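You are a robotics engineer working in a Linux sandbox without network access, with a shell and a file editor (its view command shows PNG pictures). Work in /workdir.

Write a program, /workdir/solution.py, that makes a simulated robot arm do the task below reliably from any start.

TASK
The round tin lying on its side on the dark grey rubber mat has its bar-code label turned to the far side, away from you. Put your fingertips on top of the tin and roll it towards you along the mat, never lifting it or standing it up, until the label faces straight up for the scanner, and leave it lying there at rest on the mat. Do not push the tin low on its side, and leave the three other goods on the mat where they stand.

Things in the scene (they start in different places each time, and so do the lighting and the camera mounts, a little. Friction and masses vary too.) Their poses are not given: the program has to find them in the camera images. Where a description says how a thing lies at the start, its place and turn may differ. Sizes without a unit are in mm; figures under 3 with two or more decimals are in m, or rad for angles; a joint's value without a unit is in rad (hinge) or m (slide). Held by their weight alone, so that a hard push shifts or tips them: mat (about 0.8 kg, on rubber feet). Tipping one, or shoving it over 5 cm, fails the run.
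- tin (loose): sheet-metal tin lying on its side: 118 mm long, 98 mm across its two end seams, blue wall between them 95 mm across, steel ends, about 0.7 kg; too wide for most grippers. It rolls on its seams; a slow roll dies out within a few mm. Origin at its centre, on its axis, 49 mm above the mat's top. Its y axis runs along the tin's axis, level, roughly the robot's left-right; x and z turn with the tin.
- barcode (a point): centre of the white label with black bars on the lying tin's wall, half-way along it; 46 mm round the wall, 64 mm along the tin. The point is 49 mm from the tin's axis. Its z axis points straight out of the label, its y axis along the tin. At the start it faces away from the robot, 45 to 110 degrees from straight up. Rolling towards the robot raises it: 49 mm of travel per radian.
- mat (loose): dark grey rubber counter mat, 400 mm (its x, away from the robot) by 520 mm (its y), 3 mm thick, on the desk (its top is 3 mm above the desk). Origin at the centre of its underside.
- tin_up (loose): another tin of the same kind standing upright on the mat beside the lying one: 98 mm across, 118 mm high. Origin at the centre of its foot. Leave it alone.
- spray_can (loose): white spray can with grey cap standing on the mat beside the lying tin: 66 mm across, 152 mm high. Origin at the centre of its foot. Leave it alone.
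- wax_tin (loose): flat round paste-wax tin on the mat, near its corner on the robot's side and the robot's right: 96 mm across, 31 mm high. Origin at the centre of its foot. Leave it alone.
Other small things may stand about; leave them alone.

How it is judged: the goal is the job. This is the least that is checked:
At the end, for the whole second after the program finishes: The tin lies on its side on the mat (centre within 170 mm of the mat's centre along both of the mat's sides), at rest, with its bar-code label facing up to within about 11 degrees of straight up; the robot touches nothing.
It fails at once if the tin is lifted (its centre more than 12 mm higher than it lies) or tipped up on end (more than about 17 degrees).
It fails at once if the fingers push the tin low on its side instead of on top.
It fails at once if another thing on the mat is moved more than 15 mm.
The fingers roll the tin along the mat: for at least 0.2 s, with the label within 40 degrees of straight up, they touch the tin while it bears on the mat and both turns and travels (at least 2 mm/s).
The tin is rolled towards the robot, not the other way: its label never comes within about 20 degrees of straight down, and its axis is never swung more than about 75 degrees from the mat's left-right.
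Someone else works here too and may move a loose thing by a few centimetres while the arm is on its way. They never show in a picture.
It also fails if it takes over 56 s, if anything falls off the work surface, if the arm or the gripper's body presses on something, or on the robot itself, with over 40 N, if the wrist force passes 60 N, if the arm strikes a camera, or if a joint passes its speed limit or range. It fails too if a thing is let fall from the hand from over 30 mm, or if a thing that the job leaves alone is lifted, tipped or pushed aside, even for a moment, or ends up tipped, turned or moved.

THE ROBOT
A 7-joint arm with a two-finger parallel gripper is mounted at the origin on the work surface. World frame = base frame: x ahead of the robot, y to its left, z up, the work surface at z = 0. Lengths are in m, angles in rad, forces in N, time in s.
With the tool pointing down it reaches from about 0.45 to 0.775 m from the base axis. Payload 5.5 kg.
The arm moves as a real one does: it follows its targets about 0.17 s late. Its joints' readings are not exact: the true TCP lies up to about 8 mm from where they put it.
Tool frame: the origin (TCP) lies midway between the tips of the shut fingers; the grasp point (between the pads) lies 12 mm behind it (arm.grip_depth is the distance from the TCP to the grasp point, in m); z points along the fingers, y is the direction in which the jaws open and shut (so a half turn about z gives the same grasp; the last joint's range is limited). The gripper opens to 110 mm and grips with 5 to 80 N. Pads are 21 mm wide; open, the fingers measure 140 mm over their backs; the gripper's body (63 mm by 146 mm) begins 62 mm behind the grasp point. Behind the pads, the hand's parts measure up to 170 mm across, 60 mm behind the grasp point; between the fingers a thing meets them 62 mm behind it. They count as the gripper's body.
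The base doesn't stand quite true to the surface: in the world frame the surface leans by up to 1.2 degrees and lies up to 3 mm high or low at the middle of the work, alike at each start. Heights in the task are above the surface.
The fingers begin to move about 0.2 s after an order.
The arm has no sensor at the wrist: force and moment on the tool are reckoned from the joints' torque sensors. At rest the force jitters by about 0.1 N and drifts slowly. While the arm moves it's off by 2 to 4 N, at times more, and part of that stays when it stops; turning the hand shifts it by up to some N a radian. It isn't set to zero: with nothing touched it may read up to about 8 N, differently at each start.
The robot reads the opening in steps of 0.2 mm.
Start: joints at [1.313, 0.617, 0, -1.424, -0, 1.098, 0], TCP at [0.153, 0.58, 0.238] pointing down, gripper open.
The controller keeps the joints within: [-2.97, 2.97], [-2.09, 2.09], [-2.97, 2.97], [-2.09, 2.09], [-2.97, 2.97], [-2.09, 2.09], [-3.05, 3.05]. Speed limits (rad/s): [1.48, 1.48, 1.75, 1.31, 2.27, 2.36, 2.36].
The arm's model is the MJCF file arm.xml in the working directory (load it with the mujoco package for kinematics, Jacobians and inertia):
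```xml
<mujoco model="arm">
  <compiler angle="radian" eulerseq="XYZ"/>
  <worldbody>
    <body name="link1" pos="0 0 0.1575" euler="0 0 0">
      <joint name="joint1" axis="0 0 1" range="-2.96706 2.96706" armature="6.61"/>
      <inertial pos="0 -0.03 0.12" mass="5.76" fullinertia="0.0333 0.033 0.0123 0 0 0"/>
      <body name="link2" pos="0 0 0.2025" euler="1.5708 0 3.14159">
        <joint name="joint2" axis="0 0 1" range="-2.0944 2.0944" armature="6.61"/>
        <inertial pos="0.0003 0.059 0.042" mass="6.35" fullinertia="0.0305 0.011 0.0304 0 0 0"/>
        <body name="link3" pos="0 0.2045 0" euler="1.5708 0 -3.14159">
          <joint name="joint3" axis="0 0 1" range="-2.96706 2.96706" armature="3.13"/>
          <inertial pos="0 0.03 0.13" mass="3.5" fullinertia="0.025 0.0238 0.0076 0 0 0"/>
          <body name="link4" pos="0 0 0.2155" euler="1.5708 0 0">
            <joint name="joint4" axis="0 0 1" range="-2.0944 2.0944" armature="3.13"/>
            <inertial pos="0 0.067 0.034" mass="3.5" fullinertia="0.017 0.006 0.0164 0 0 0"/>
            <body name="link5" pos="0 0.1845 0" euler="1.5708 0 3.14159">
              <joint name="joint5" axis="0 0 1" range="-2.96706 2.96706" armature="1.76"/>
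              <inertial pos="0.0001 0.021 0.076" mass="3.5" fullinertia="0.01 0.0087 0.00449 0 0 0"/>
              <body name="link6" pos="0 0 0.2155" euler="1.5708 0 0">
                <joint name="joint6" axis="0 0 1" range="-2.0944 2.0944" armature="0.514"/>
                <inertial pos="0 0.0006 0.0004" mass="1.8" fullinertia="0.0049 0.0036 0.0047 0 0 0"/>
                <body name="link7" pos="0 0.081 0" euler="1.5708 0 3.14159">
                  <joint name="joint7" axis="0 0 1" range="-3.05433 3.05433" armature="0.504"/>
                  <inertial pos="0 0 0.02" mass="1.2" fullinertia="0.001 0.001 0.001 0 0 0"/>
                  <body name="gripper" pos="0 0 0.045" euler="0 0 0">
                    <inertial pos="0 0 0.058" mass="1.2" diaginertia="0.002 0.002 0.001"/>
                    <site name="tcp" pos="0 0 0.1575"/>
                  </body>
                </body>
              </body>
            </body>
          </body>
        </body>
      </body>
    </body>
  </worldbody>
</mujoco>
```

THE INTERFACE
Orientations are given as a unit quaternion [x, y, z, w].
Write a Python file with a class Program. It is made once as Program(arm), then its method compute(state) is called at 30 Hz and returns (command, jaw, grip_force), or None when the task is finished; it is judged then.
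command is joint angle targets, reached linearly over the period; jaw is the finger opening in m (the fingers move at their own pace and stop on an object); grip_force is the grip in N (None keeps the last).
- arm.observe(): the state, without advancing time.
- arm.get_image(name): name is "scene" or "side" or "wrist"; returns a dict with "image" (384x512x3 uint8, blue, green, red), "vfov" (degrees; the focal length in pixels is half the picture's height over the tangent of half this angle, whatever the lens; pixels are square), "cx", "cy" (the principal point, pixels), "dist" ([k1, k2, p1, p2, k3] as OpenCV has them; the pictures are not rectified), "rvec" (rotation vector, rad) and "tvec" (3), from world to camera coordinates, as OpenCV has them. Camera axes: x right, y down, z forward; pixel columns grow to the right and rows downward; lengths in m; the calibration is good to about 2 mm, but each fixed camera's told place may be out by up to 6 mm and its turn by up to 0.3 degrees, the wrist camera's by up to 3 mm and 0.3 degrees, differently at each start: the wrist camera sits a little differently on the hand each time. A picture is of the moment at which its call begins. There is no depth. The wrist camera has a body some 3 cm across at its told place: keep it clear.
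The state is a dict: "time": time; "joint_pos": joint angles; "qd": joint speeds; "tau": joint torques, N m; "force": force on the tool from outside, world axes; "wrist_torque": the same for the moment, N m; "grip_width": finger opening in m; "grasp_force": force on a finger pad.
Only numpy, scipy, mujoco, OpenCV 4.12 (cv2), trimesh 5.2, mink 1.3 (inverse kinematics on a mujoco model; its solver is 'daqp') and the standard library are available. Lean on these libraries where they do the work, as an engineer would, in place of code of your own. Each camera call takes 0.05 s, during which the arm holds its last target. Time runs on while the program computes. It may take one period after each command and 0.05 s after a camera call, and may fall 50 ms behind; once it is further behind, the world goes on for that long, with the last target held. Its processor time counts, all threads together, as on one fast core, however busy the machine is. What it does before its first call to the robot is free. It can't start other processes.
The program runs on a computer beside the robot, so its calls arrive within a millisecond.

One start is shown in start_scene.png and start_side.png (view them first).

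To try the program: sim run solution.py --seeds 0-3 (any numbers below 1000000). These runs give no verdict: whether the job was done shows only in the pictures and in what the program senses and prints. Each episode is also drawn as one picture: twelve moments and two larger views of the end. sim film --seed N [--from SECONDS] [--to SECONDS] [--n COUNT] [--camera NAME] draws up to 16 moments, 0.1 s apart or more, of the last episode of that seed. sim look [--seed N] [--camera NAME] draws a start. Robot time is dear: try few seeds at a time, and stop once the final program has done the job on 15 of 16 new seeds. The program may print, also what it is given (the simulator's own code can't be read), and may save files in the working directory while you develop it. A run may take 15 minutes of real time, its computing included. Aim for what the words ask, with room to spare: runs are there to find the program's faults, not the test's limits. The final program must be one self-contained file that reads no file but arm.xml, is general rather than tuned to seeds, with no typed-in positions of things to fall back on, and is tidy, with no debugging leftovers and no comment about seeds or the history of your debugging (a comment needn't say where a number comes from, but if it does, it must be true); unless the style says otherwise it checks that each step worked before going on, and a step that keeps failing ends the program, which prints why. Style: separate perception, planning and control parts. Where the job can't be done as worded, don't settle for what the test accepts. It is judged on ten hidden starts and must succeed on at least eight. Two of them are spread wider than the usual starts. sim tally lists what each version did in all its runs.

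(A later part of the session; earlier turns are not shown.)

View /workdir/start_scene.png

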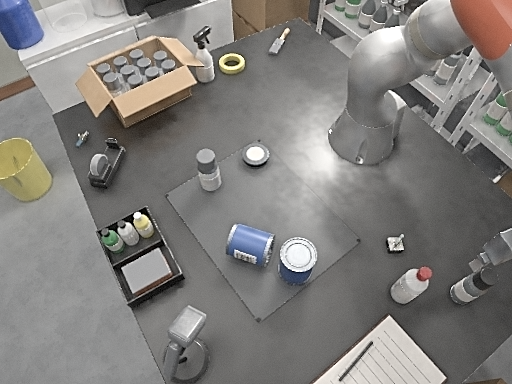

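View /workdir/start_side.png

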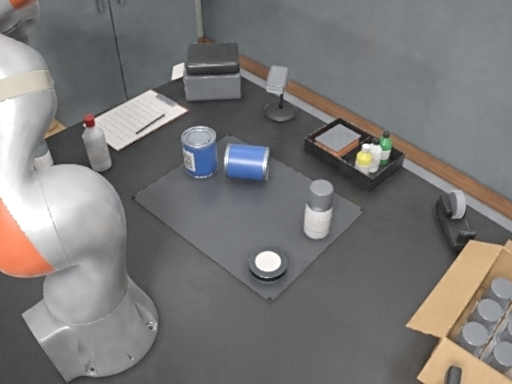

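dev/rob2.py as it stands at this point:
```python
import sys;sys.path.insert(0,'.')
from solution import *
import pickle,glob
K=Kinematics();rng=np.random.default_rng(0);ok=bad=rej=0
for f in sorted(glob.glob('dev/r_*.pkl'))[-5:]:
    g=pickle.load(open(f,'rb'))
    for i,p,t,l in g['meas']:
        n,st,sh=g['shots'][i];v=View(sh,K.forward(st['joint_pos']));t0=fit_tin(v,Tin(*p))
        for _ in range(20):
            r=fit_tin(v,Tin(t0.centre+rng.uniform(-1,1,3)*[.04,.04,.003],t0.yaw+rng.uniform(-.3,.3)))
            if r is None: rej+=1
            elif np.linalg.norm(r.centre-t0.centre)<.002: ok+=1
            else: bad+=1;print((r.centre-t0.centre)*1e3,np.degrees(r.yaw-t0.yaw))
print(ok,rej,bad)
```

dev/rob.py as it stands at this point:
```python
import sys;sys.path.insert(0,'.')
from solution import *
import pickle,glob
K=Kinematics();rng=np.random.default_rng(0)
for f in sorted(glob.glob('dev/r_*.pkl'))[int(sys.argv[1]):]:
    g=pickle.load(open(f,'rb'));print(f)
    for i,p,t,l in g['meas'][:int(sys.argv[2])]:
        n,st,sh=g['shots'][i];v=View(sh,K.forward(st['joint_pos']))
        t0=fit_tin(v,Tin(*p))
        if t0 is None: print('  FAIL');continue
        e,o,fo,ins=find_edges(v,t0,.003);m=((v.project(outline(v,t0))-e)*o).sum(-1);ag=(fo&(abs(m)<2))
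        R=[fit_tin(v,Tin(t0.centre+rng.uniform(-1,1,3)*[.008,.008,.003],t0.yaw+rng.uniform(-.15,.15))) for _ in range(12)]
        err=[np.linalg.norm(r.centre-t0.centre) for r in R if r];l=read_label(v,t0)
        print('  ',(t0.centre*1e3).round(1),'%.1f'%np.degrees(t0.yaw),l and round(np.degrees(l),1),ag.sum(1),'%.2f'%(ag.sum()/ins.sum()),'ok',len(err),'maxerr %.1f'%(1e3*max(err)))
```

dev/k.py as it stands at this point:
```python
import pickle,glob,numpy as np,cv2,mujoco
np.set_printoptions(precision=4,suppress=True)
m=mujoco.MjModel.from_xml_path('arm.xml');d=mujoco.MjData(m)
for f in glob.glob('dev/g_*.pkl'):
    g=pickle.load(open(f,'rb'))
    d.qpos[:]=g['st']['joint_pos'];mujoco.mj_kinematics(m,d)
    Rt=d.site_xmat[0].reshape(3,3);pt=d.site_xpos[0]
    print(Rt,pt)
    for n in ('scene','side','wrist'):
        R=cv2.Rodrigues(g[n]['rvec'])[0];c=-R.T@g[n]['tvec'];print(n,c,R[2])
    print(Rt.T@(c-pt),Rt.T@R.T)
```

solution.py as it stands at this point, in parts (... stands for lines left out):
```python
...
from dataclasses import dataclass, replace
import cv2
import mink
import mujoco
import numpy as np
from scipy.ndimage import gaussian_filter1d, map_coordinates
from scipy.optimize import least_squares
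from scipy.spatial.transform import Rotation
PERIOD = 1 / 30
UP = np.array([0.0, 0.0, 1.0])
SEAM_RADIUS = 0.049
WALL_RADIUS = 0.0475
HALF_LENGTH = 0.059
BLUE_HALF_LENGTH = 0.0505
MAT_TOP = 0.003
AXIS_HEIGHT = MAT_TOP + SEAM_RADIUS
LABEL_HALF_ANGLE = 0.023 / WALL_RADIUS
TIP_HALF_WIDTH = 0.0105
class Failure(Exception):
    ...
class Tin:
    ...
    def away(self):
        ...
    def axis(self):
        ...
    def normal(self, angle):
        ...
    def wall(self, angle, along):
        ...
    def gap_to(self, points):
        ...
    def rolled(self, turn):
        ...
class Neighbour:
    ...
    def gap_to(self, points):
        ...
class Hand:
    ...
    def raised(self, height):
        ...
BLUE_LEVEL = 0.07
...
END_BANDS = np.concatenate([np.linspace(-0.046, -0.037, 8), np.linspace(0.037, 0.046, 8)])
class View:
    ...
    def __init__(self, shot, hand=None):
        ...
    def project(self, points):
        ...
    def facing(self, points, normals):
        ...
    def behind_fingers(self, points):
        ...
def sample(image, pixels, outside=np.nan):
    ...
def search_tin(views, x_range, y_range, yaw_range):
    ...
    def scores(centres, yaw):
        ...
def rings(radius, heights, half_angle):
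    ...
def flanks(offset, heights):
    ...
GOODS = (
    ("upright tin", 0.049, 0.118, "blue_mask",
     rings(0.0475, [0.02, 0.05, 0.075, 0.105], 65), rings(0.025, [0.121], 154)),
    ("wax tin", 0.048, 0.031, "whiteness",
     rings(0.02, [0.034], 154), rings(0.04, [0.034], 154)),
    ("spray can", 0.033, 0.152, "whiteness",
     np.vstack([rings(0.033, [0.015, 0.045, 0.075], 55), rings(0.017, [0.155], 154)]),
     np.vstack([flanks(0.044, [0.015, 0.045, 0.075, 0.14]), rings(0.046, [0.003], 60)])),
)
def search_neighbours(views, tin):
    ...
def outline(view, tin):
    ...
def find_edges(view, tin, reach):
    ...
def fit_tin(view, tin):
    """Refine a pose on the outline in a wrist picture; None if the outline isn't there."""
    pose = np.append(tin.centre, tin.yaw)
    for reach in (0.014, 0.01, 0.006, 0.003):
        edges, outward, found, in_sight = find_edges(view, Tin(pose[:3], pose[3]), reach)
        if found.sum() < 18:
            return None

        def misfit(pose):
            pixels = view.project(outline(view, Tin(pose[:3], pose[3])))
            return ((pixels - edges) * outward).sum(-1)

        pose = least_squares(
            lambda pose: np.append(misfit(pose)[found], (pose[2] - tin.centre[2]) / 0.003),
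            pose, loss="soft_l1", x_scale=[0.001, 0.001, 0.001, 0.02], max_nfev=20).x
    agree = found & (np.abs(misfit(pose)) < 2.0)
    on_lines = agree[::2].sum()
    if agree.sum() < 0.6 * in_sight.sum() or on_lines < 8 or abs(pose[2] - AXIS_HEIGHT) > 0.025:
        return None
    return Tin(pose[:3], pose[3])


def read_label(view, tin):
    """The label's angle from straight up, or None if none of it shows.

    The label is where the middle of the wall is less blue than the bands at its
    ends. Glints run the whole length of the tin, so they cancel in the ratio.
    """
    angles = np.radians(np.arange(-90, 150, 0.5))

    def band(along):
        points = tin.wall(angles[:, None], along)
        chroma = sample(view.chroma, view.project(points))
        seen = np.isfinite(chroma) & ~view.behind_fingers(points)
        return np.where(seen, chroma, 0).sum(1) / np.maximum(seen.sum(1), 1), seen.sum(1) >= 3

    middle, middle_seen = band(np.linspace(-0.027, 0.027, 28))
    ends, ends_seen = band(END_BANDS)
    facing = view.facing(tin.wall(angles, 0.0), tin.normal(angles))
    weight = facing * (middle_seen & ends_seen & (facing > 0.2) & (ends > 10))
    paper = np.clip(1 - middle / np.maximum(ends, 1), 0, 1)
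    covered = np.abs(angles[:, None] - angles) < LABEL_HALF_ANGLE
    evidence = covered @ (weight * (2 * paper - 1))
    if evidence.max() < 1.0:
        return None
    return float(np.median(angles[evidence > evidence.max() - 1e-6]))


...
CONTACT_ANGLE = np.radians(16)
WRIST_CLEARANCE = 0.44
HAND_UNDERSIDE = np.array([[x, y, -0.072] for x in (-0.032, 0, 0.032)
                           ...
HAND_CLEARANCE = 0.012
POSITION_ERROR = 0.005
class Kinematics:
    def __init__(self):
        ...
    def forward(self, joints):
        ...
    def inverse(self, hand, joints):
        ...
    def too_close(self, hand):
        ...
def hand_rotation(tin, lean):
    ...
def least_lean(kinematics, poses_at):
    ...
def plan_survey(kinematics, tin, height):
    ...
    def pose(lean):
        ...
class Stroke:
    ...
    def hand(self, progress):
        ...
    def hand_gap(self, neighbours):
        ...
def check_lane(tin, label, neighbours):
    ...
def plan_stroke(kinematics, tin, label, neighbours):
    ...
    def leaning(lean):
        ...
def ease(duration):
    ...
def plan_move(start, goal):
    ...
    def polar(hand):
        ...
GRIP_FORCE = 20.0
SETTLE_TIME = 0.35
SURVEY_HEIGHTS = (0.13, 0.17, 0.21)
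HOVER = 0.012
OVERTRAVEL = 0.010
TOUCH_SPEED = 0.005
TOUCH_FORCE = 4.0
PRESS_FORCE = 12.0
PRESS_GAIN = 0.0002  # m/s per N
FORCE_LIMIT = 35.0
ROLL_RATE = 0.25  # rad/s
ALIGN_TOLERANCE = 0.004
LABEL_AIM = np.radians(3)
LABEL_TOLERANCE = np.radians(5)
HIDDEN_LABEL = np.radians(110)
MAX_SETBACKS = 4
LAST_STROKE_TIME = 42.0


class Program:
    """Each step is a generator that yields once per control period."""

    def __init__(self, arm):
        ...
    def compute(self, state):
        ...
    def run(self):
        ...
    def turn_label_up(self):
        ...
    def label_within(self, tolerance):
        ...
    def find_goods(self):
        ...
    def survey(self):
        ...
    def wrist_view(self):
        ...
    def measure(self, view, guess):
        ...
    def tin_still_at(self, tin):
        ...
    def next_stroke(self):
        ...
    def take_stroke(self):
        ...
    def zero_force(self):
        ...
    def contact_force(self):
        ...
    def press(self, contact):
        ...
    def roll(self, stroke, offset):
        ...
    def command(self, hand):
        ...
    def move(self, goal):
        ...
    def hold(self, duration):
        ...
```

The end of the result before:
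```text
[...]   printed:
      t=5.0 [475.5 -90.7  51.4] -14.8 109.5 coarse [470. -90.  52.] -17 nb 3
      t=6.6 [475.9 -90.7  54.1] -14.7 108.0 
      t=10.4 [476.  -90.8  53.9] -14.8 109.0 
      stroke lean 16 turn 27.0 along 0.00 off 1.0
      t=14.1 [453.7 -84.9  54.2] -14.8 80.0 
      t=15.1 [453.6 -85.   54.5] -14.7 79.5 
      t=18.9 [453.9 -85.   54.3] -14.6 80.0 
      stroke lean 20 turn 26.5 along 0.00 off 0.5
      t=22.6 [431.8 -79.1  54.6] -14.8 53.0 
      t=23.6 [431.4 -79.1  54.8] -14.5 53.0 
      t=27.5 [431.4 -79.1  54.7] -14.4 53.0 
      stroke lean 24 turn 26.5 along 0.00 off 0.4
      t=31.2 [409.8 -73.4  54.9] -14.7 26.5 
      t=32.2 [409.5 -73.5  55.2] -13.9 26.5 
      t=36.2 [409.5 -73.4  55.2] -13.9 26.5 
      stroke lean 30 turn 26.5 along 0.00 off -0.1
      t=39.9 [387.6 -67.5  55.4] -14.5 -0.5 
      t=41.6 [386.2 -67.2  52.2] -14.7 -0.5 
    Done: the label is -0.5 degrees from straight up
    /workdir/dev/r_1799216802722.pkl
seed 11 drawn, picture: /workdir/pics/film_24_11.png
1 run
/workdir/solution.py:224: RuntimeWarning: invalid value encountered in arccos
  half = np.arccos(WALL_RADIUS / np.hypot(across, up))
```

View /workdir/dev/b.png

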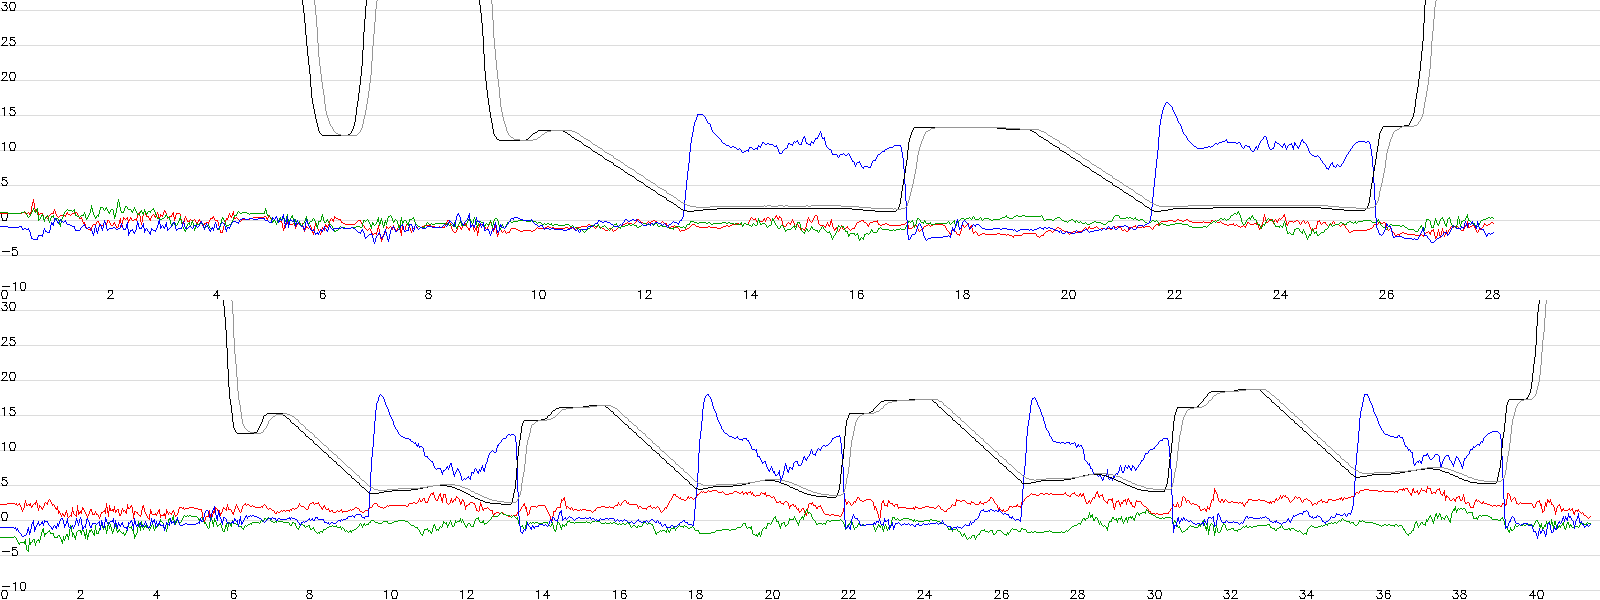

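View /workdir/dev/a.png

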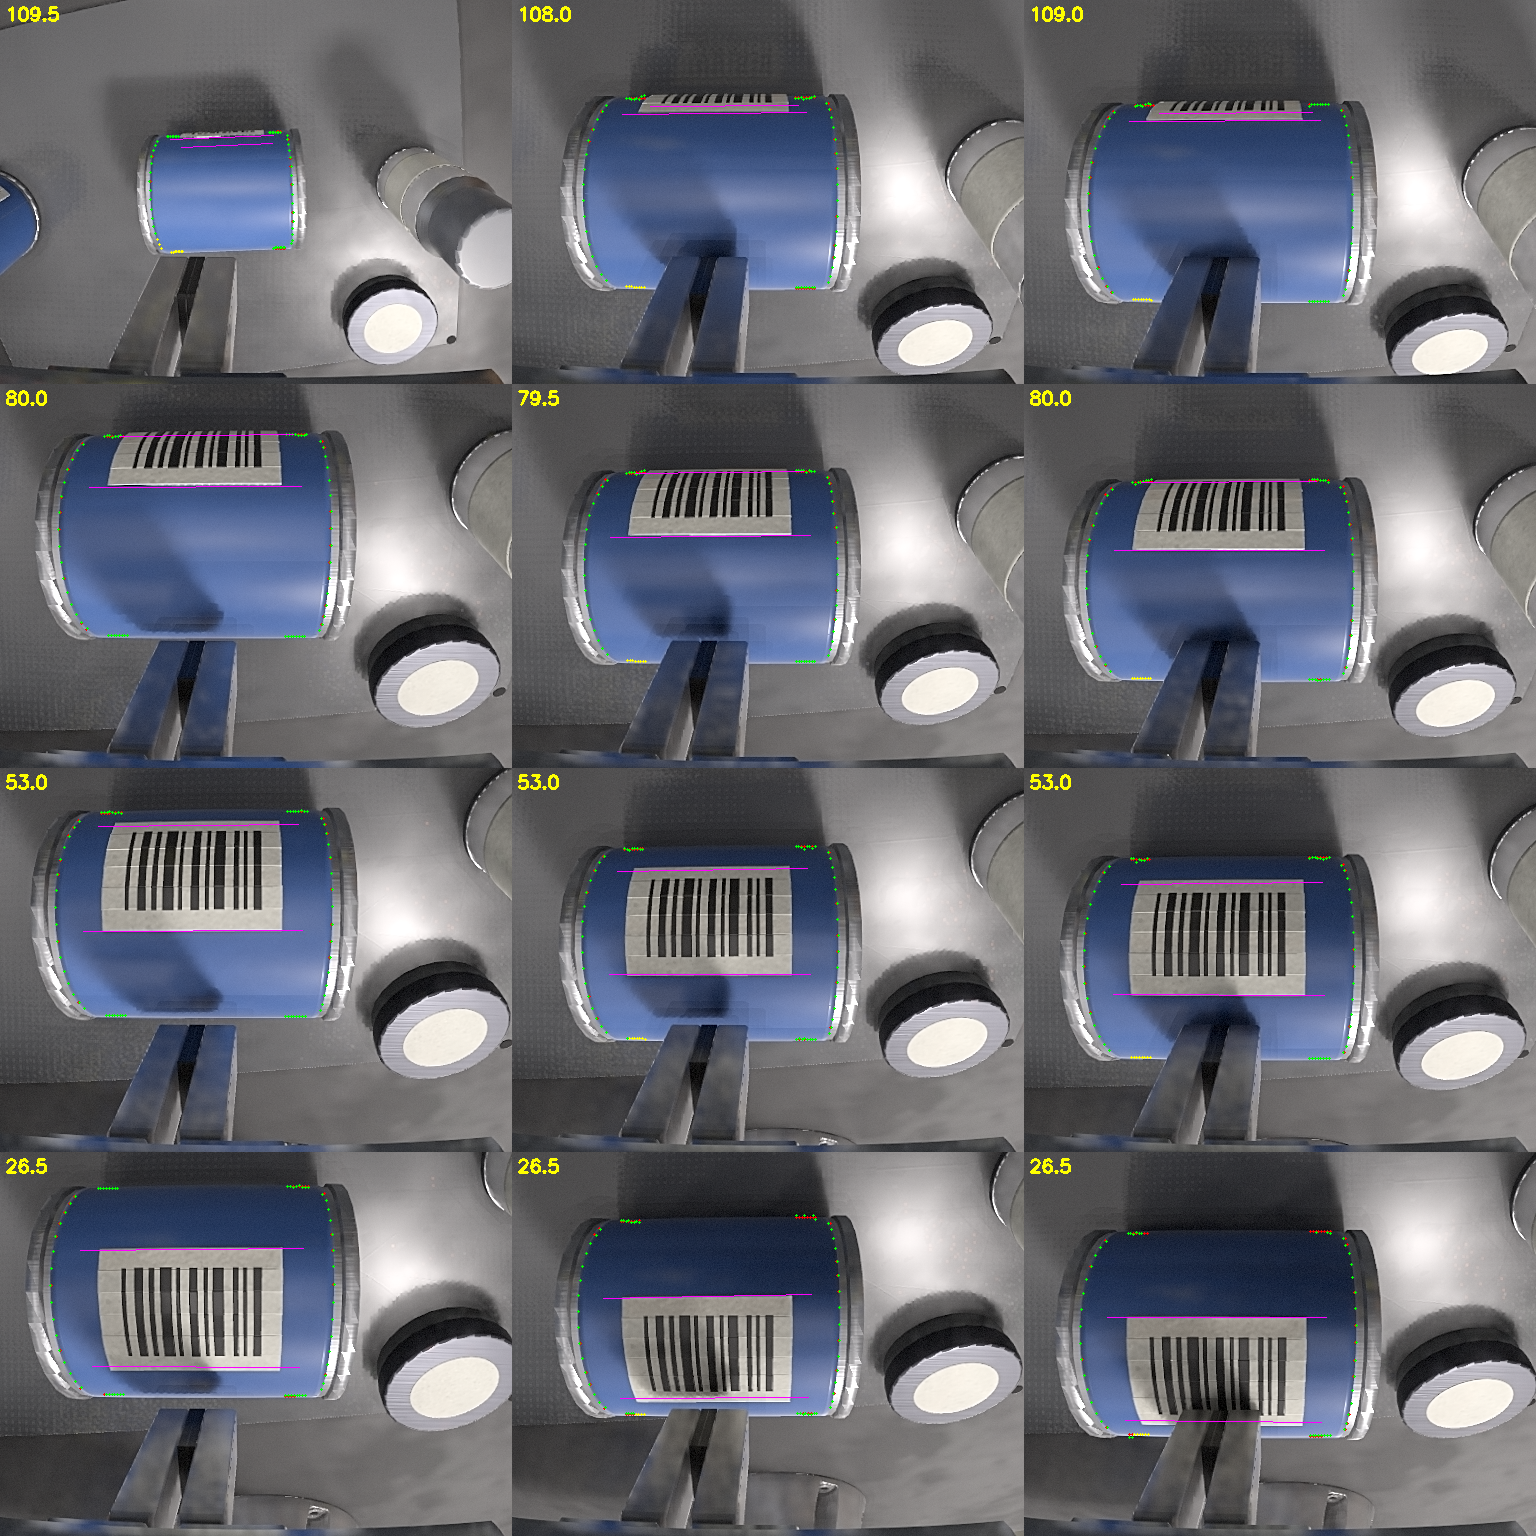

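```bash
cd /workdir; python - <<'E'
s=open('solution.py').read()
def rep(a,b):
    global s
    assert s.count(a)==1,a
    s=s.replace(a,b)
rep('''    pose = np.append(tin.centre, tin.yaw)
''','''    pose = np.append(tin.centre, tin.yaw)
    leeway = np.array([0.04, 0.04, 0.03, 0.5])
    bounds = (pose - leeway, pose + leeway)
''')
rep('''pose, loss="soft_l1", x_scale=[0.001, 0.001, 0.001, 0.02], max_nfev=20).x''','''pose, bounds=bounds, loss="soft_l1", x_scale=leeway, max_nfev=20).x''')
rep('''    covered = np.abs(angles[:, None] - angles) < LABEL_HALF_ANGLE
''','''    candidates = angles[angles > np.radians(-25)]
    covered = np.abs(candidates[:, None] - angles) < LABEL_HALF_ANGLE
''')
rep("np.median(angles[evidence","np.median(candidates[evidence")
rep("LAST_STROKE_TIME = 42.0","LAST_STROKE_TIME = 41.0")
open('solution.py','w').write(s)
E
python dev/rob2.py; python dev/rob.py -3 5; cat solution.py; awk 'length>100' solution.py
```

```text
[1.04958316 1.35113521 3.8708452 ] -1.3716505374449854
[ 1.58698131 -0.8160857   6.01710023] -0.5240859449334776
dev/r_1799216624798.pkl
   [588.3 132.5  58. ] -37.0 106.0 [16 13  8 16] 1.00 ok 12 maxerr 0.3
   [588.4 131.8  59.4] -36.9 105.0 [15 12  8 16] 0.98 ok 12 maxerr 0.1
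   [588.6 131.7  59.2] -36.8 105.5 [15 12  8 16] 0.98 ok 12 maxerr 0.0
   [552.6 158.9  60.1] -37.3 51.0 [16 16  9 16] 1.00 ok 12 maxerr 0.0
   [552.3 159.   60.1] -36.8 51.0 [16 12  8 16] 1.00 ok 12 maxerr 0.1
dev/r_1799216732580.pkl
   [ 541.5 -113.    52.6] -2.8 63.5 [16  8  8 16] 1.00 ok 12 maxerr 0.2
  FAIL
   [ 542.  -113.    51.9] -3.3 63.5 [16 13 16 16] 0.95 ok 12 maxerr 0.1
   [ 542.1 -112.8   53.4] -3.1 63.5 [16 13  8 16] 1.00 ok 12 maxerr 0.1
   [ 542.3 -112.7   53.3] -3.1 64.0 [15 12  8 16] 0.96 ok 12 maxerr 0.0
dev/r_1799216802722.pkl
   [475.5 -90.7  51.4] -14.8 109.5 [16 13  8 16] 1.00 ok 12 maxerr 0.1
   [475.9 -90.7  54.1] -14.7 108.0 [13 16  8 16] 0.95 ok 12 maxerr 0.0
   [476.  -90.8  53.9] -14.8 109.0 [15 16  8 16] 0.98 ok 12 maxerr 0.1
   [453.7 -84.9  54.2] -14.8 80.0 [15 16 16 16] 0.98 ok 12 maxerr 0.0
   [453.6 -85.   54.5] -14.7 79.5 [15 16  8 16] 0.98 ok 12 maxerr 0.0
"""Roll a lying tin towards the robot with the fingertips until its label faces up.

The fixed cameras find the tin and the wrist camera measures its pose and the
label's angle. The shut fingertips then press lightly on top of the tin and
follow its surface in short strokes, with a fresh look before each one.
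"""
from dataclasses import dataclass, replace

import cv2
import mink
import mujoco
import numpy as np
from scipy.ndimage import gaussian_filter1d, map_coordinates
from scipy.optimize import least_squares
from scipy.spatial.transform import Rotation

PERIOD = 1 / 30
UP = np.array([0.0, 0.0, 1.0])

SEAM_RADIUS = 0.049
WALL_RADIUS = 0.0475
HALF_LENGTH = 0.059
BLUE_HALF_LENGTH = 0.0505
MAT_TOP = 0.003
AXIS_HEIGHT = MAT_TOP + SEAM_RADIUS
LABEL_HALF_ANGLE = 0.023 / WALL_RADIUS
TIP_HALF_WIDTH = 0.0105


class Failure(Exception):
    """A step that did not work; the message says why."""


@dataclass(frozen=True)
class Tin:
    """Pose of the lying tin. Angles round its wall count from the top to the far side."""
    centre: np.ndarray
    yaw: float

    @property
    def away(self):
        return np.array([np.cos(self.yaw), np.sin(self.yaw), 0.0])

    @property
    def axis(self):
        return np.array([-np.sin(self.yaw), np.cos(self.yaw), 0.0])

    def normal(self, angle):
        angle = np.asarray(angle)[..., None]
        return np.sin(angle) * self.away + np.cos(angle) * UP

    def wall(self, angle, along):
        return (self.centre + WALL_RADIUS * self.normal(angle)
                + np.asarray(along)[..., None] * self.axis)

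    def gap_to(self, points):
        """Level distance from points to the tin's footprint."""
        offset = points - self.centre
        return np.hypot(np.maximum(np.abs(offset @ self.away) - SEAM_RADIUS, 0),
                        np.maximum(np.abs(offset @ self.axis) - HALF_LENGTH, 0))

    def rolled(self, turn):
        """The pose after rolling towards the robot by `turn` radians."""
        return replace(self, centre=self.centre - SEAM_RADIUS * turn * self.away)


@dataclass(frozen=True)
class Neighbour:
    """One of the other goods, as an upright cylinder."""
    name: str
    foot: np.ndarray
    radius: float
    height: float

    def gap_to(self, points):
        level = np.linalg.norm((points - self.foot)[..., :2], axis=-1) - self.radius
        return np.maximum(level, points[..., 2] - MAT_TOP - self.height)


@dataclass(frozen=True)
class Hand:
    """Pose of the tool frame."""
    position: np.ndarray
    rotation: np.ndarray

    def raised(self, height):
        return replace(self, position=self.position + height * UP)


# ---------------------------------------------------------------- perception

BLUE_LEVEL = 0.07
# Places along the tin where the wall is blue all the way round, clear of the label.
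END_BANDS = np.concatenate([np.linspace(-0.046, -0.037, 8), np.linspace(0.037, 0.046, 8)])


class View:
    """A calibrated picture, reduced to how blue and how white each pixel is."""

    def __init__(self, shot, hand=None):
        image = shot["image"].astype(np.float32)
        self.chroma = image[..., 0] - image[..., 2]
        self.blueness = self.chroma / (image[..., 0] + image[..., 2] + 20)
        self.blue_mask = np.clip(self.blueness / BLUE_LEVEL - 0.5, 0, 1)
        self.whiteness = image.min(-1) / 255
        self.focal = image.shape[0] / 2 / np.tan(np.radians(shot["vfov"]) / 2)
        self.principal = np.array([shot["cx"], shot["cy"]])
        self.dist = np.asarray(shot["dist"], float)
        self.rotation = cv2.Rodrigues(np.asarray(shot["rvec"], float))[0]
        self.eye = -self.rotation.T @ np.asarray(shot["tvec"], float)
        self.hand = hand

    def project(self, points):
        local = (points - self.eye) @ self.rotation.T
        x, y = local[..., 0] / local[..., 2], local[..., 1] / local[..., 2]
        k1, k2, p1, p2, k3 = self.dist
        r2 = np.minimum(x * x + y * y, 1.0)
        radial = 1 + r2 * (k1 + r2 * (k2 + r2 * k3))
        u = x * radial + 2 * p1 * x * y + p2 * (r2 + 2 * x * x)
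        v = y * radial + 2 * p2 * x * y + p1 * (r2 + 2 * y * y)
        return self.focal * np.stack([u, v], -1) + self.principal

    def facing(self, points, normals):
        """Cosine between each surface normal and the line of sight."""
        sight = self.eye - points
        return (sight * normals).sum(-1) / np.linalg.norm(sight, axis=-1)

    def behind_fingers(self, points):
        """Which points the shut fingers may hide from the wrist camera."""
        if self.hand is None:
            return np.zeros(points.shape[:-1], bool)
        eye = (self.eye - self.hand.position) @ self.hand.rotation
        sight = (points - self.eye) @ self.hand.rotation
        hidden = np.zeros(points.shape[:-1], bool)
        for face in (-0.015, 0.0, 0.015):
            reach = (face - eye[0]) / np.maximum(sight[..., 0], 1e-6)
            crossing = eye + reach[..., None] * sight
            hidden |= (crossing[..., 2] < 0.004) & (np.abs(crossing[..., 1]) < 0.022)
        return hidden


def sample(image, pixels, outside=np.nan):
    return map_coordinates(image, [pixels[..., 1], pixels[..., 0]], order=1, cval=outside)


def search_tin(views, x_range, y_range, yaw_range):
    """The lying pose, out of a grid, whose visible wall is bluest in all the views."""
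    centres = np.stack(np.meshgrid(np.arange(*x_range, 0.01), np.arange(*y_range, 0.01),
                                   [AXIS_HEIGHT]), -1).reshape(-1, 3)
    angle, along = (grid.ravel() for grid in np.meshgrid(
        np.radians(np.arange(-120, 121, 20)), np.linspace(-0.9, 0.9, 5) * BLUE_HALF_LENGTH))

    def scores(centres, yaw):
        shape = Tin(np.zeros(3), yaw)
        points = centres[:, None] + shape.wall(angle, along)
        total = 0.0
        for view in views:
            area = np.maximum(view.facing(points, shape.normal(angle)), 0)
            total += (area * sample(view.blue_mask, view.project(points), 0)).sum(1) / area.sum(1)
        return total / len(views)

    centres = centres[np.argsort(-scores(centres, np.mean(yaw_range)))[:200]]
    yaws = np.arange(*yaw_range, 0.1)
    table = np.array([scores(centres, yaw) for yaw in yaws])
    if table.max() < 0.4:
        return None
    best_yaw, best_centre = np.unravel_index(table.argmax(), table.shape)
    return Tin(centres[best_centre], yaws[best_yaw])


def rings(radius, heights, half_angle):
    """Points round an upright axis, as (towards the camera, sideways, up)."""
    angle, z = np.meshgrid(np.radians(np.linspace(-half_angle, half_angle, 7)), heights)
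    return np.stack([radius * np.cos(angle), radius * np.sin(angle), z], -1).reshape(-1, 3)


def flanks(offset, heights):
    """Points to either side of an upright axis, in the same frame as `rings`."""
    return np.array([[0, side * offset, z] for side in (-1, 1) for z in heights])


# Name, radius, height, colour channel, points that show the colour, points that do not.
GOODS = (
    ("upright tin", 0.049, 0.118, "blue_mask",
     rings(0.0475, [0.02, 0.05, 0.075, 0.105], 65), rings(0.025, [0.121], 154)),
    ("wax tin", 0.048, 0.031, "whiteness",
     rings(0.02, [0.034], 154), rings(0.04, [0.034], 154)),
    ("spray can", 0.033, 0.152, "whiteness",
     np.vstack([rings(0.033, [0.015, 0.045, 0.075], 55), rings(0.017, [0.155], 154)]),
     np.vstack([flanks(0.044, [0.015, 0.045, 0.075, 0.14]), rings(0.046, [0.003], 60)])),
)


def search_neighbours(views, tin):
    """Those of the other goods that show clearly near the lying tin."""
    offsets = np.arange(-0.3, 0.3, 0.006)
    forward, sideways = (grid.ravel() for grid in np.meshgrid(offsets[offsets < 0.15], offsets))
    feet = (tin.centre + np.outer(forward, tin.away) + np.outer(sideways, tin.axis)) * [1, 1, 0]
    neighbours = []
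    for name, radius, height, channel, coloured, plain in GOODS:
        places = feet[tin.gap_to(feet) > radius - 0.01]
        for other in neighbours:
            places = places[np.linalg.norm(places - other.foot, axis=1) > radius + other.radius]
        contrasts = []
        for view in views:
            towards = (view.eye - places) * [1, 1, 0]
            towards /= np.linalg.norm(towards, axis=1, keepdims=True)
            frames = np.stack([towards, np.cross(UP, towards), np.tile(UP, (len(places), 1))], 1)
            image = getattr(view, channel)
            on, off = (sample(image, view.project(places[:, None] + points @ frames), 0)
                       for points in (coloured, plain))
            contrasts.append(np.tanh((on[:, :, None] - off[:, None]) / 0.15).mean((1, 2)))
        contrast = np.mean(contrasts, axis=0)
        if contrast.max() > 0.6:
            neighbours.append(Neighbour(name, places[contrast.argmax()], radius, height))
    return neighbours


def outline(view, tin):
    """Points on the blue wall's outline: far line, left arc, near line and right arc."""
    sight = view.eye - tin.centre
    across, up = sight @ tin.away, sight @ UP
    middle = np.arctan2(across, up)
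    half = np.arccos(WALL_RADIUS / np.hypot(across, up))
    arc = middle + np.linspace(-0.75, 0.75, len(END_BANDS)) * half
    ones = np.ones_like(arc)
    angle = np.array([(middle + half) * ones, arc[::-1], (middle - half) * ones, arc])
    along = np.array([END_BANDS, BLUE_HALF_LENGTH * ones, END_BANDS[::-1], -BLUE_HALF_LENGTH * ones])
    return tin.wall(angle, along)


def find_edges(view, tin, reach):
    """Where the blue ends, searching `reach` metres to either side of the tin's outline."""
    points = outline(view, tin)
    pixels = view.project(points)
    tangent = np.gradient(pixels, axis=1)
    outward = np.stack([-tangent[..., 1], tangent[..., 0]], -1)
    outward /= np.linalg.norm(outward, axis=-1, keepdims=True)
    outward *= np.sign(((pixels - pixels.mean((0, 1))) * outward).sum(-1, keepdims=True))
    span = reach * view.focal / np.linalg.norm(view.eye - tin.centre) + 3
    steps = np.arange(-span, span, 0.25)
    rays = pixels[..., None, :] + steps[:, None] * outward[..., None, :]
    blue = sample(view.blueness, rays, 0)
    fall = -gaussian_filter1d(blue, 4, axis=-1, order=1, mode="nearest")
    peak = fall.argmax(-1)
    either_side = np.clip(peak[..., None] + [-12, 12], 0, len(steps) - 1)
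    bluest_beyond = np.maximum.accumulate(blue[..., ::-1], -1)[..., ::-1]
    inside = np.take_along_axis(blue, either_side, -1)[..., 0]
    outside = np.take_along_axis(bluest_beyond, either_side, -1)[..., 1]
    in_sight = np.isfinite(sample(view.blueness, rays[..., [0, -1], :])).all(-1)
    in_sight &= ~view.behind_fingers(points)
    found = in_sight & (inside > BLUE_LEVEL) & (outside < 0.5 * inside)
    return pixels + steps[peak][..., None] * outward, outward, found, in_sight


def fit_tin(view, tin):
    """Refine a pose on the outline in a wrist picture; None if the outline isn't there."""
    pose = np.append(tin.centre, tin.yaw)
    leeway = np.array([0.04, 0.04, 0.03, 0.5])
    bounds = (pose - leeway, pose + leeway)
    for reach in (0.014, 0.01, 0.006, 0.003):
        edges, outward, found, in_sight = find_edges(view, Tin(pose[:3], pose[3]), reach)
        if found.sum() < 18:
            return None

        def misfit(pose):
            pixels = view.project(outline(view, Tin(pose[:3], pose[3])))
            return ((pixels - edges) * outward).sum(-1)

        pose = least_squares(
            lambda pose: np.append(misfit(pose)[found], (pose[2] - tin.centre[2]) / 0.003),
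            pose, bounds=bounds, loss="soft_l1", x_scale=leeway, max_nfev=20).x
    agree = found & (np.abs(misfit(pose)) < 2.0)
    on_lines = agree[::2].sum()
    if agree.sum() < 0.6 * in_sight.sum() or on_lines < 8 or abs(pose[2] - AXIS_HEIGHT) > 0.025:
        return None
    return Tin(pose[:3], pose[3])


def read_label(view, tin):
    """The label's angle from straight up, or None if none of it shows.

    The label is where the middle of the wall is less blue than the bands at its
    ends. Glints run the whole length of the tin, so they cancel in the ratio.
    """
    angles = np.radians(np.arange(-90, 150, 0.5))

    def band(along):
        points = tin.wall(angles[:, None], along)
        chroma = sample(view.chroma, view.project(points))
        seen = np.isfinite(chroma) & ~view.behind_fingers(points)
        return np.where(seen, chroma, 0).sum(1) / np.maximum(seen.sum(1), 1), seen.sum(1) >= 3

    middle, middle_seen = band(np.linspace(-0.027, 0.027, 28))
    ends, ends_seen = band(END_BANDS)
    facing = view.facing(tin.wall(angles, 0.0), tin.normal(angles))
    weight = facing * (middle_seen & ends_seen & (facing > 0.2) & (ends > 10))
    paper = np.clip(1 - middle / np.maximum(ends, 1), 0, 1)
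    candidates = angles[angles > np.radians(-25)]
    covered = np.abs(candidates[:, None] - angles) < LABEL_HALF_ANGLE
    evidence = covered @ (weight * (2 * paper - 1))
    if evidence.max() < 1.0:
        return None
    return float(np.median(candidates[evidence > evidence.max() - 1e-6]))


# ------------------------------------------------------------------ planning

CONTACT_ANGLE = np.radians(16)
WRIST_CLEARANCE = 0.44
HAND_UNDERSIDE = np.array([[x, y, -0.072] for x in (-0.032, 0, 0.032)
                           for y in np.linspace(-0.085, 0.085, 9)])
HAND_CLEARANCE = 0.012
POSITION_ERROR = 0.005


class Kinematics:
    def __init__(self):
        self.model = mujoco.MjModel.from_xml_path("arm.xml")
        self.configuration = mink.Configuration(self.model)
        self.tool = mink.FrameTask("tcp", "site", position_cost=1.0, orientation_cost=0.3)
        self.elbow = mink.PostureTask(self.model, cost=[0, 0, 0.003, 0, 0, 0, 0])
        self.elbow.set_target(np.zeros(self.model.nq))
        self.limits = [mink.ConfigurationLimit(self.model, min_distance_from_limits=0.02)]
        data = self.configuration.data
        self.shoulder = data.body("link2").xpos.copy()
        self.wrist_to_tcp = np.linalg.norm(data.site("tcp").xpos - data.body("link6").xpos)

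    def forward(self, joints):
        self.configuration.update(np.asarray(joints))
        site = self.configuration.data.site("tcp")
        return Hand(site.xpos.copy(), site.xmat.reshape(3, 3).copy())

    def inverse(self, hand, joints):
        """Joint angles for a hand pose close to the pose at `joints`."""
        self.configuration.update(np.asarray(joints))
        self.tool.set_target(mink.SE3.from_rotation_and_translation(
            mink.SO3.from_matrix(hand.rotation), hand.position))
        for _ in range(10):
            step = mink.solve_ik(self.configuration, [self.tool, self.elbow], 1.0, "daqp",
                                 damping=1e-5, limits=self.limits)
            self.configuration.integrate_inplace(step, 1.0)
            if np.linalg.norm(self.tool.compute_error(self.configuration)) < 5e-5:
                break
        if np.linalg.norm(self.tool.compute_error(self.configuration)[:3]) > 0.003:
            raise Failure(f"the arm cannot reach {hand.position.round(3)}")
        return self.configuration.q

    def too_close(self, hand):
        """Whether the elbow would have to fold further than it can."""
        wrist = hand.position - self.wrist_to_tcp * hand.rotation[:, 2]
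        return np.linalg.norm(wrist - self.shoulder) < WRIST_CLEARANCE


def hand_rotation(tin, lean):
    """Jaws along the tin's axis, camera on the far side, wrist leaning away from the robot."""
    fingers = -tin.normal(lean)
    return np.column_stack([np.cross(tin.axis, fingers), tin.axis, fingers])


def least_lean(kinematics, poses_at):
    """The smallest lean of the hand at which the arm can fold enough for all the poses."""
    for lean in np.radians(np.arange(0, 41, 2)):
        if not any(kinematics.too_close(hand) for hand in poses_at(lean)):
            return lean
    raise Failure("the tin is too close to the robot's base")


def plan_survey(kinematics, tin, height):
    """A pose from which the wrist camera sees the tin, its far side and its surroundings."""
    def pose(lean):
        position = tin.centre + (WALL_RADIUS + height) * tin.normal(lean) + 0.03 * tin.away
        return Hand(position, hand_rotation(tin, lean))

    return pose(least_lean(kinematics, lambda lean: [pose(lean)]))


@dataclass(frozen=True)
class Stroke:
    """The fingertips riding on the tin, without slip, while it rolls by `turn`.

    The phase is the tin's rotation relative to the fingertips. While the tips'
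    flat end lies on the wall the tin rolls along it; before and after that they
    pivot on an edge, which the wall carries round.
    """
    tin: Tin
    lean: float
    first_phase: float
    turn: float
    along: float = 0.0

    def hand(self, progress):
        phase = self.first_phase - progress * self.turn
        flat = TIP_HALF_WIDTH / WALL_RADIUS
        on_flat = np.clip(phase - self.lean, -flat, flat)
        rotation = hand_rotation(self.tin, self.lean)
        contact = self.tin.rolled(progress * self.turn).wall(phase - on_flat, self.along)
        return Hand(contact - WALL_RADIUS * on_flat * rotation[:, 0], rotation)

    def hand_gap(self, neighbours):
        """Least distance from the gripper's body to the other goods, up to HAND_CLEARANCE."""
        body = np.array([hand.position + HAND_UNDERSIDE @ hand.rotation.T
                         for hand in map(self.hand, np.linspace(0, 1, 7))])
        body[..., 2] -= self.tin.centre[2] - AXIS_HEIGHT  # to heights over the leaning surface
        return min([HAND_CLEARANCE] + [other.gap_to(body).min() for other in neighbours])


def check_lane(tin, label, neighbours):
    """Refuse to roll the tin into one of the other goods."""
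    for other in neighbours:
        gap = min(tin.rolled(turn).gap_to(other.foot) for turn in np.linspace(0, label, 12))
        if gap < other.radius - POSITION_ERROR:
            raise Failure(f"the {other.name} stands in the tin's way")


def plan_stroke(kinematics, tin, label, neighbours):
    """The next of the fewest equal strokes that bring the label up, touching only near the top."""
    def leaning(lean):
        flat = TIP_HALF_WIDTH / WALL_RADIUS
        near = -CONTACT_ANGLE - flat
        far = CONTACT_ANGLE + (flat if lean < CONTACT_ANGLE else -flat)
        turn = label / np.ceil(abs(label) / (far - near))
        return Stroke(tin, lean, (near + far + turn) / 2, turn)

    check_lane(tin, label, neighbours)
    central = leaning(least_lean(kinematics, lambda lean: map(leaning(lean).hand, (0.0, 1.0))))
    stroke = max((replace(central, along=along) for along in (0.0, 0.02, -0.02)),
                 key=lambda stroke: stroke.hand_gap(neighbours))
    if stroke.hand_gap(neighbours) < 0:
        raise Failure("there is no room for the hand between the other goods")
    return stroke


def ease(duration):
    """Minimum-jerk progress from 0 to 1, one value per control period."""
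    t = np.linspace(0, 1, int(np.ceil(duration / PERIOD)) + 1)[1:]
    return t ** 3 * (10 - 15 * t + 6 * t ** 2)


def plan_move(start, goal):
    """Hand poses, one per control period, along an arc round the base from start to goal."""
    def polar(hand):
        x, y, z = hand.position
        bearing = np.arctan2(y, x)
        turned = Rotation.from_rotvec(-bearing * UP) * Rotation.from_matrix(hand.rotation)
        return np.array([np.hypot(x, y), bearing, z]), turned

    (first, first_turn), (last, last_turn) = polar(start), polar(goal)
    twist = (first_turn.inv() * last_turn).as_rotvec()
    distance = np.linalg.norm(goal.position - start.position)
    duration = max(0.4, 2.3 * abs(last[1] - first[1]), 2.3 * np.linalg.norm(twist),
                   3.6 * np.sqrt(distance))
    for progress in ease(duration):
        radius, bearing, z = first + progress * (last - first)
        swing = Rotation.from_rotvec(bearing * UP)
        rotation = swing * first_turn * Rotation.from_rotvec(progress * twist)
        yield Hand(swing.apply([radius, 0, z]), rotation.as_matrix())


# ------------------------------------------------------------------- control

GRIP_FORCE = 20.0
SETTLE_TIME = 0.35
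SURVEY_HEIGHTS = (0.13, 0.17, 0.21)
HOVER = 0.012
OVERTRAVEL = 0.010
TOUCH_SPEED = 0.005
TOUCH_FORCE = 4.0
PRESS_FORCE = 12.0
PRESS_GAIN = 0.0002  # m/s per N
FORCE_LIMIT = 35.0
ROLL_RATE = 0.25  # rad/s
ALIGN_TOLERANCE = 0.004
LABEL_AIM = np.radians(3)
LABEL_TOLERANCE = np.radians(5)
HIDDEN_LABEL = np.radians(110)
MAX_SETBACKS = 4
LAST_STROKE_TIME = 41.0


class Program:
    """Each step is a generator that yields once per control period."""

    def __init__(self, arm):
        self.arm = arm
        self.kinematics = Kinematics()
        self.state = arm.observe()
        self.joints = np.array(self.state["joint_pos"])
        self.hand = self.kinematics.forward(self.joints)
        self.force_bias = np.zeros(3)
        self.tin = None
        self.label = None
        self.neighbours = []
        self.script = self.run()

    def compute(self, state):
        self.state = state
        try:
            next(self.script)
        except StopIteration:
            return None
        return self.joints, 0.0, GRIP_FORCE

    def run(self):
        try:
            yield from self.turn_label_up()
            print(f"Done: the label is {np.degrees(self.label):.1f} degrees from straight up")
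        except Failure as failure:
            print(f"Stopped: {failure}")
            yield from self.move(self.hand.raised(0.04))
            yield from self.hold(SETTLE_TIME)

    def turn_label_up(self):
        self.find_goods()
        yield from self.move(self.hand.raised(0.05))
        yield from self.survey()
        setbacks = 0
        while not self.label_within(LABEL_TOLERANCE):
            while not self.label_within(LABEL_AIM):
                if self.state["time"] > LAST_STROKE_TIME:
                    raise Failure("there is no time for another stroke")
                problem = yield from self.take_stroke()
                if problem:
                    print(f"Setback: {problem}")
                    setbacks += 1
                    if setbacks == MAX_SETBACKS:
                        raise Failure(f"{setbacks} strokes went wrong; in the last, {problem}")
                    yield from self.survey()
            yield from self.survey()

    def label_within(self, tolerance):
        return self.label is not None and abs(self.label) <= tolerance

    # Looking

    def find_goods(self):
        for _ in range(3):
            views = [View(self.arm.get_image(name)) for name in ("scene", "side")]
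            self.tin = search_tin(views, (0.3, 0.85), (-0.5, 0.5), (-1.2, 1.2))
            if self.tin:
                self.neighbours = search_neighbours(views, self.tin)
                return
        raise Failure("the fixed cameras show no lying tin")

    def survey(self):
        """Find the tin afresh from above, in case it has been moved."""
        (x, y, _), yaw = self.tin.centre, self.tin.yaw
        for height in SURVEY_HEIGHTS:
            yield from self.move(plan_survey(self.kinematics, self.tin, height))
            yield from self.hold(SETTLE_TIME)
            view = self.wrist_view()
            guess = search_tin([view], (x - 0.1, x + 0.1), (y - 0.1, y + 0.1),
                               (yaw - 0.4, yaw + 0.45))
            if guess and self.measure(view, guess):
                return
        raise Failure("the wrist camera cannot find the tin")

    def wrist_view(self):
        hand = self.kinematics.forward(self.arm.observe()["joint_pos"])
        return View(self.arm.get_image("wrist"), hand)

    def measure(self, view, guess):
        """Update the tin's pose and the label's angle; False if the tin isn't near the guess."""
        tin = fit_tin(view, guess)
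        if tin:
            self.tin, self.label = tin, read_label(view, tin)
        return tin is not None

    def tin_still_at(self, tin):
        return (self.measure(self.wrist_view(), tin)
                and abs((self.tin.centre - tin.centre) @ tin.away) < ALIGN_TOLERANCE)

    # Rolling

    def next_stroke(self):
        label = HIDDEN_LABEL if self.label is None else self.label
        return plan_stroke(self.kinematics, self.tin, label, self.neighbours)

    def take_stroke(self):
        """Press on the tin, roll it one stroke and let go. Returns what went wrong, if anything."""
        stroke = self.next_stroke()
        yield from self.move(stroke.hand(0).raised(HOVER))
        yield from self.hold(SETTLE_TIME)
        if not self.measure(self.wrist_view(), stroke.tin):
            return "the tin was not under the fingers"
        if self.label_within(LABEL_AIM):
            return None
        stroke = self.next_stroke()
        yield from self.move(stroke.hand(0).raised(HOVER))
        yield from self.zero_force()
        offset = yield from self.press(stroke.hand(0))
        if offset is None:
            yield from self.move(stroke.hand(0).raised(HOVER))
            return "the fingers did not come to rest on the tin"
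        if not self.tin_still_at(stroke.tin):
            yield from self.move(self.hand.raised(HOVER))
            return "the tin moved as the fingers came down"
        yield from self.roll(stroke, offset)
        yield from self.move(self.hand.raised(HOVER))
        yield from self.hold(SETTLE_TIME)
        if not self.measure(self.wrist_view(), stroke.tin.rolled(stroke.turn)):
            return "the tin did not end where the stroke should leave it"
        travel = (stroke.tin.centre - self.tin.centre) @ stroke.tin.away
        if abs(travel - SEAM_RADIUS * stroke.turn) > 2 * ALIGN_TOLERANCE:
            return "the tin did not follow the fingers"
        if self.label is None:
            return "the label is still out of sight"
        return None

    def zero_force(self):
        readings = []
        yield from self.hold(0.2)
        for _ in range(5):
            yield
            readings.append(self.state["force"])
        self.force_bias = np.mean(readings, axis=0)

    def contact_force(self):
        force = self.state["force"] - self.force_bias
        if np.linalg.norm(force) > FORCE_LIMIT:
            raise Failure(f"the hand met a force of {np.linalg.norm(force):.0f} N")
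        return force

    def press(self, contact):
        """Come down on the tin. Returns the height over `contact` at which the force holds."""
        offset, steady = HOVER, 0
        for _ in self.hold(6.0):
            pressure = self.contact_force()[2]
            steady = steady + 1 if abs(pressure - PRESS_FORCE) < 4 else 0
            if steady == 8:
                return offset
            speed = TOUCH_SPEED if pressure < TOUCH_FORCE else PRESS_GAIN * (PRESS_FORCE - pressure)
            offset -= speed * PERIOD
            if offset < -OVERTRAVEL:
                break
            yield self.command(contact.raised(offset))
        return None

    def roll(self, stroke, offset):
        """Follow the stroke to rest, keeping the press and yielding along the tin's axis."""
        along = stroke.along
        for progress in np.append(ease(0.8 + abs(stroke.turn) / ROLL_RATE), np.ones(8)):
            force = self.contact_force()
            offset += PRESS_GAIN * (force[2] - PRESS_FORCE) * PERIOD
            along += PRESS_GAIN * (force @ stroke.tin.axis) * PERIOD
            yield self.command(replace(stroke, along=along).hand(progress).raised(offset))

    # Moving

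    def command(self, hand):
        self.joints = self.kinematics.inverse(hand, self.joints)
        self.hand = hand

    def move(self, goal):
        for hand in plan_move(self.hand, goal):
            yield self.command(hand)

    def hold(self, duration):
        for _ in range(round(duration / PERIOD)):
            yield
    along = np.array([END_BANDS, BLUE_HALF_LENGTH * ones, END_BANDS[::-1], -BLUE_HALF_LENGTH * ones])
Traceback (most recent call last):
  File "/workdir/dev/rob2.py", line 10, in <module>
    r=fit_tin(v,Tin(t0.centre+rng.uniform(-1,1,3)*[.04,.04,.003],t0.yaw+rng.uniform(-.3,.3)))
                    ^^^^^^^^^
AttributeError: 'NoneType' object has no attribute 'centre'
```

```bash
cd /workdir; python - <<'E'
s=open('solution.py').read()
def rep(a,b):
    global s
    assert s.count(a)==1,a
    s=s.replace(a,b)
rep('''"""A calibrated picture,''','''"""An undistorted picture,''')
rep('''        image = shot["image"].astype(np.float32)
''','''        self.focal = shot["image"].shape[0] / 2 / np.tan(np.radians(shot["vfov"]) / 2)
        self.principal = np.array([shot["cx"], shot["cy"]])
        matrix = np.array([[self.focal, 0, shot["cx"]], [0, self.focal, shot["cy"]], [0, 0, 1]])
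        image = cv2.undistort(shot["image"].astype(np.float32), matrix, np.asarray(shot["dist"]))
''')
rep('''        self.focal = image.shape[0] / 2 / np.tan(np.radians(shot["vfov"]) / 2)
        self.principal = np.array([shot["cx"], shot["cy"]])
        self.dist = np.asarray(shot["dist"], float)
''','')
a=s.index("        x, y = local[..., 0]");b=s.index("\n    def facing")
s=s[:a]+"        return self.focal * local[..., :2] / local[..., 2:] + self.principal\n"+s[b:]
rep('''    along = np.array([END_BANDS, BLUE_HALF_LENGTH * ones, END_BANDS[::-1], -BLUE_HALF_LENGTH * ones])
''','''    end = BLUE_HALF_LENGTH * ones
    along = np.array([END_BANDS, end, END_BANDS[::-1], -end])
''')
rep('''        if self.hand is None:
            return np.zeros(points.shape[:-1], bool)
''','')
open('solution.py','w').write(s)
E
python dev/rob.py -3 5
cat > dev/t4.py <<'E'
import sys;sys.path.insert(0,'.')
import pickle,glob
src=open('solution.py').read().replace("    if table.max() < 0.4:","    global SC;SC=table.max()\n    if table.max() < 0.4:")
exec(src)
for f in sorted(glob.glob('dev/g_*.pkl')):
    g=pickle.load(open(f,'rb'));V=[View(g[n]) for n in('scene','side')]
    t=search_tin(V,(.3,.85),(-.5,.5),(-1.2,1.2));a=SC;N=search_neighbours(V,t);u=N[0].foot
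    search_tin(V,(u[0]-.05,u[0]+.05),(u[1]-.05,u[1]+.05),(-1.2,1.2))
    print('%.2f %.2f'%(a,SC),t.centre,[(n.name[:3],n.foot[:2].round(2)) for n in N])
E
python dev/t4.py
```

```text
dev/r_1799216624798.pkl
   [588.3 132.5  57.9] -37.0 106.0 [16 13  8 16] 1.00 ok 12 maxerr 0.3
   [588.4 131.9  59.3] -36.9 105.0 [15 12  8 16] 0.98 ok 12 maxerr 0.1
   [588.6 131.7  59.1] -36.8 105.5 [15 12  8 16] 0.98 ok 12 maxerr 0.0
   [552.6 158.9  60. ] -37.3 51.0 [15 16  9 16] 0.98 ok 12 maxerr 0.0
   [552.3 159.   60. ] -36.8 51.5 [16 12  8 16] 1.00 ok 12 maxerr 0.0
dev/r_1799216732580.pkl
   [ 541.6 -112.9   52.7] -2.8 63.5 [16  8  8 16] 1.00 ok 12 maxerr 0.2
  FAIL
   [ 542.  -112.9   51.8] -3.3 63.5 [16 13 16 16] 0.95 ok 12 maxerr 0.1
   [ 542.1 -112.8   53.4] -3.1 63.5 [16 13  8 16] 1.00 ok 12 maxerr 0.0
   [ 542.3 -112.7   53.2] -3.0 64.0 [15 12  8 16] 0.96 ok 12 maxerr 0.0
dev/r_1799216802722.pkl
   [475.4 -90.7  51.3] -14.8 109.5 [16 13  8 16] 1.00 ok 12 maxerr 0.2
   [475.9 -90.7  54. ] -14.8 108.0 [14 16  8 16] 0.96 ok 12 maxerr 0.1
   [476.1 -90.8  53.9] -14.8 108.5 [15 16  8 16] 0.98 ok 12 maxerr 0.0
   [453.7 -84.9  54.2] -14.9 80.0 [15 16 16 16] 0.98 ok 12 maxerr 0.0
   [453.6 -85.   54.4] -14.6 79.5 [15 16  8 16] 0.98 ok 12 maxerr 0.0
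0.94 0.46 [0.57  0.1   0.052] [('upr', array([0.42, 0.27])), ('wax', array([ 0.35, -0.15])), ('spr', array([ 0.53, -0.14]))]
0.93 0.51 [ 0.57  -0.18   0.052] [('upr', array([0.56, 0.03])), ('wax', array([ 0.31, -0.35])), ('spr', array([ 0.43, -0.37]))]
0.86 0.39 [0.55  0.21  0.052] [('upr', array([0.59, 0.43])), ('wax', array([0.36, 0.06])), ('spr', array([0.56, 0.03]))]
0.86 0.42 [ 0.54  -0.1    0.052] [('upr', array([0.54, 0.05])), ('wax', array([ 0.33, -0.31])), ('spr', array([ 0.49, -0.35]))]
0.97 0.43 [0.57  0.12  0.052] [('upr', array([0.55, 0.32])), ('wax', array([ 0.35, -0.07])), ('spr', array([ 0.52, -0.08]))]
0.92 0.43 [ 0.52  -0.24   0.052] [('upr', array([0.51, 0.02])), ('wax', array([ 0.39, -0.36])), ('spr', array([ 0.55, -0.38]))]
0.90 0.48 [ 0.45  -0.16   0.052] [('upr', array([0.44, 0.08])), ('wax', array([ 0.29, -0.29])), ('spr', array([ 0.49, -0.32]))]
0.83 0.50 [ 0.49  -0.05   0.052] [('upr', array([0.46, 0.19])), ('wax', array([ 0.34, -0.21])), ('spr', array([ 0.53, -0.2 ]))]
0.83 0.49 [0.53  0.27  0.052] [('upr', array([0.45, 0.43])), ('wax', array([0.32, 0.02]))]
0.95 0.47 [0.52  0.1   0.052] [('upr', array([0.52, 0.27])), ('wax', array([ 0.33, -0.09]))]
0.91 0.48 [0.5   0.03  0.052] [('upr', array([0.57, 0.18])), ('wax', array([ 0.34, -0.2 ])), ('spr', array([ 0.51, -0.22]))]
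0.94 0.52 [ 0.47  -0.09   0.052] [('upr', array([0.5 , 0.15])), ('wax', array([ 0.28, -0.19])), ('spr', array([ 0.42, -0.24]))]
```

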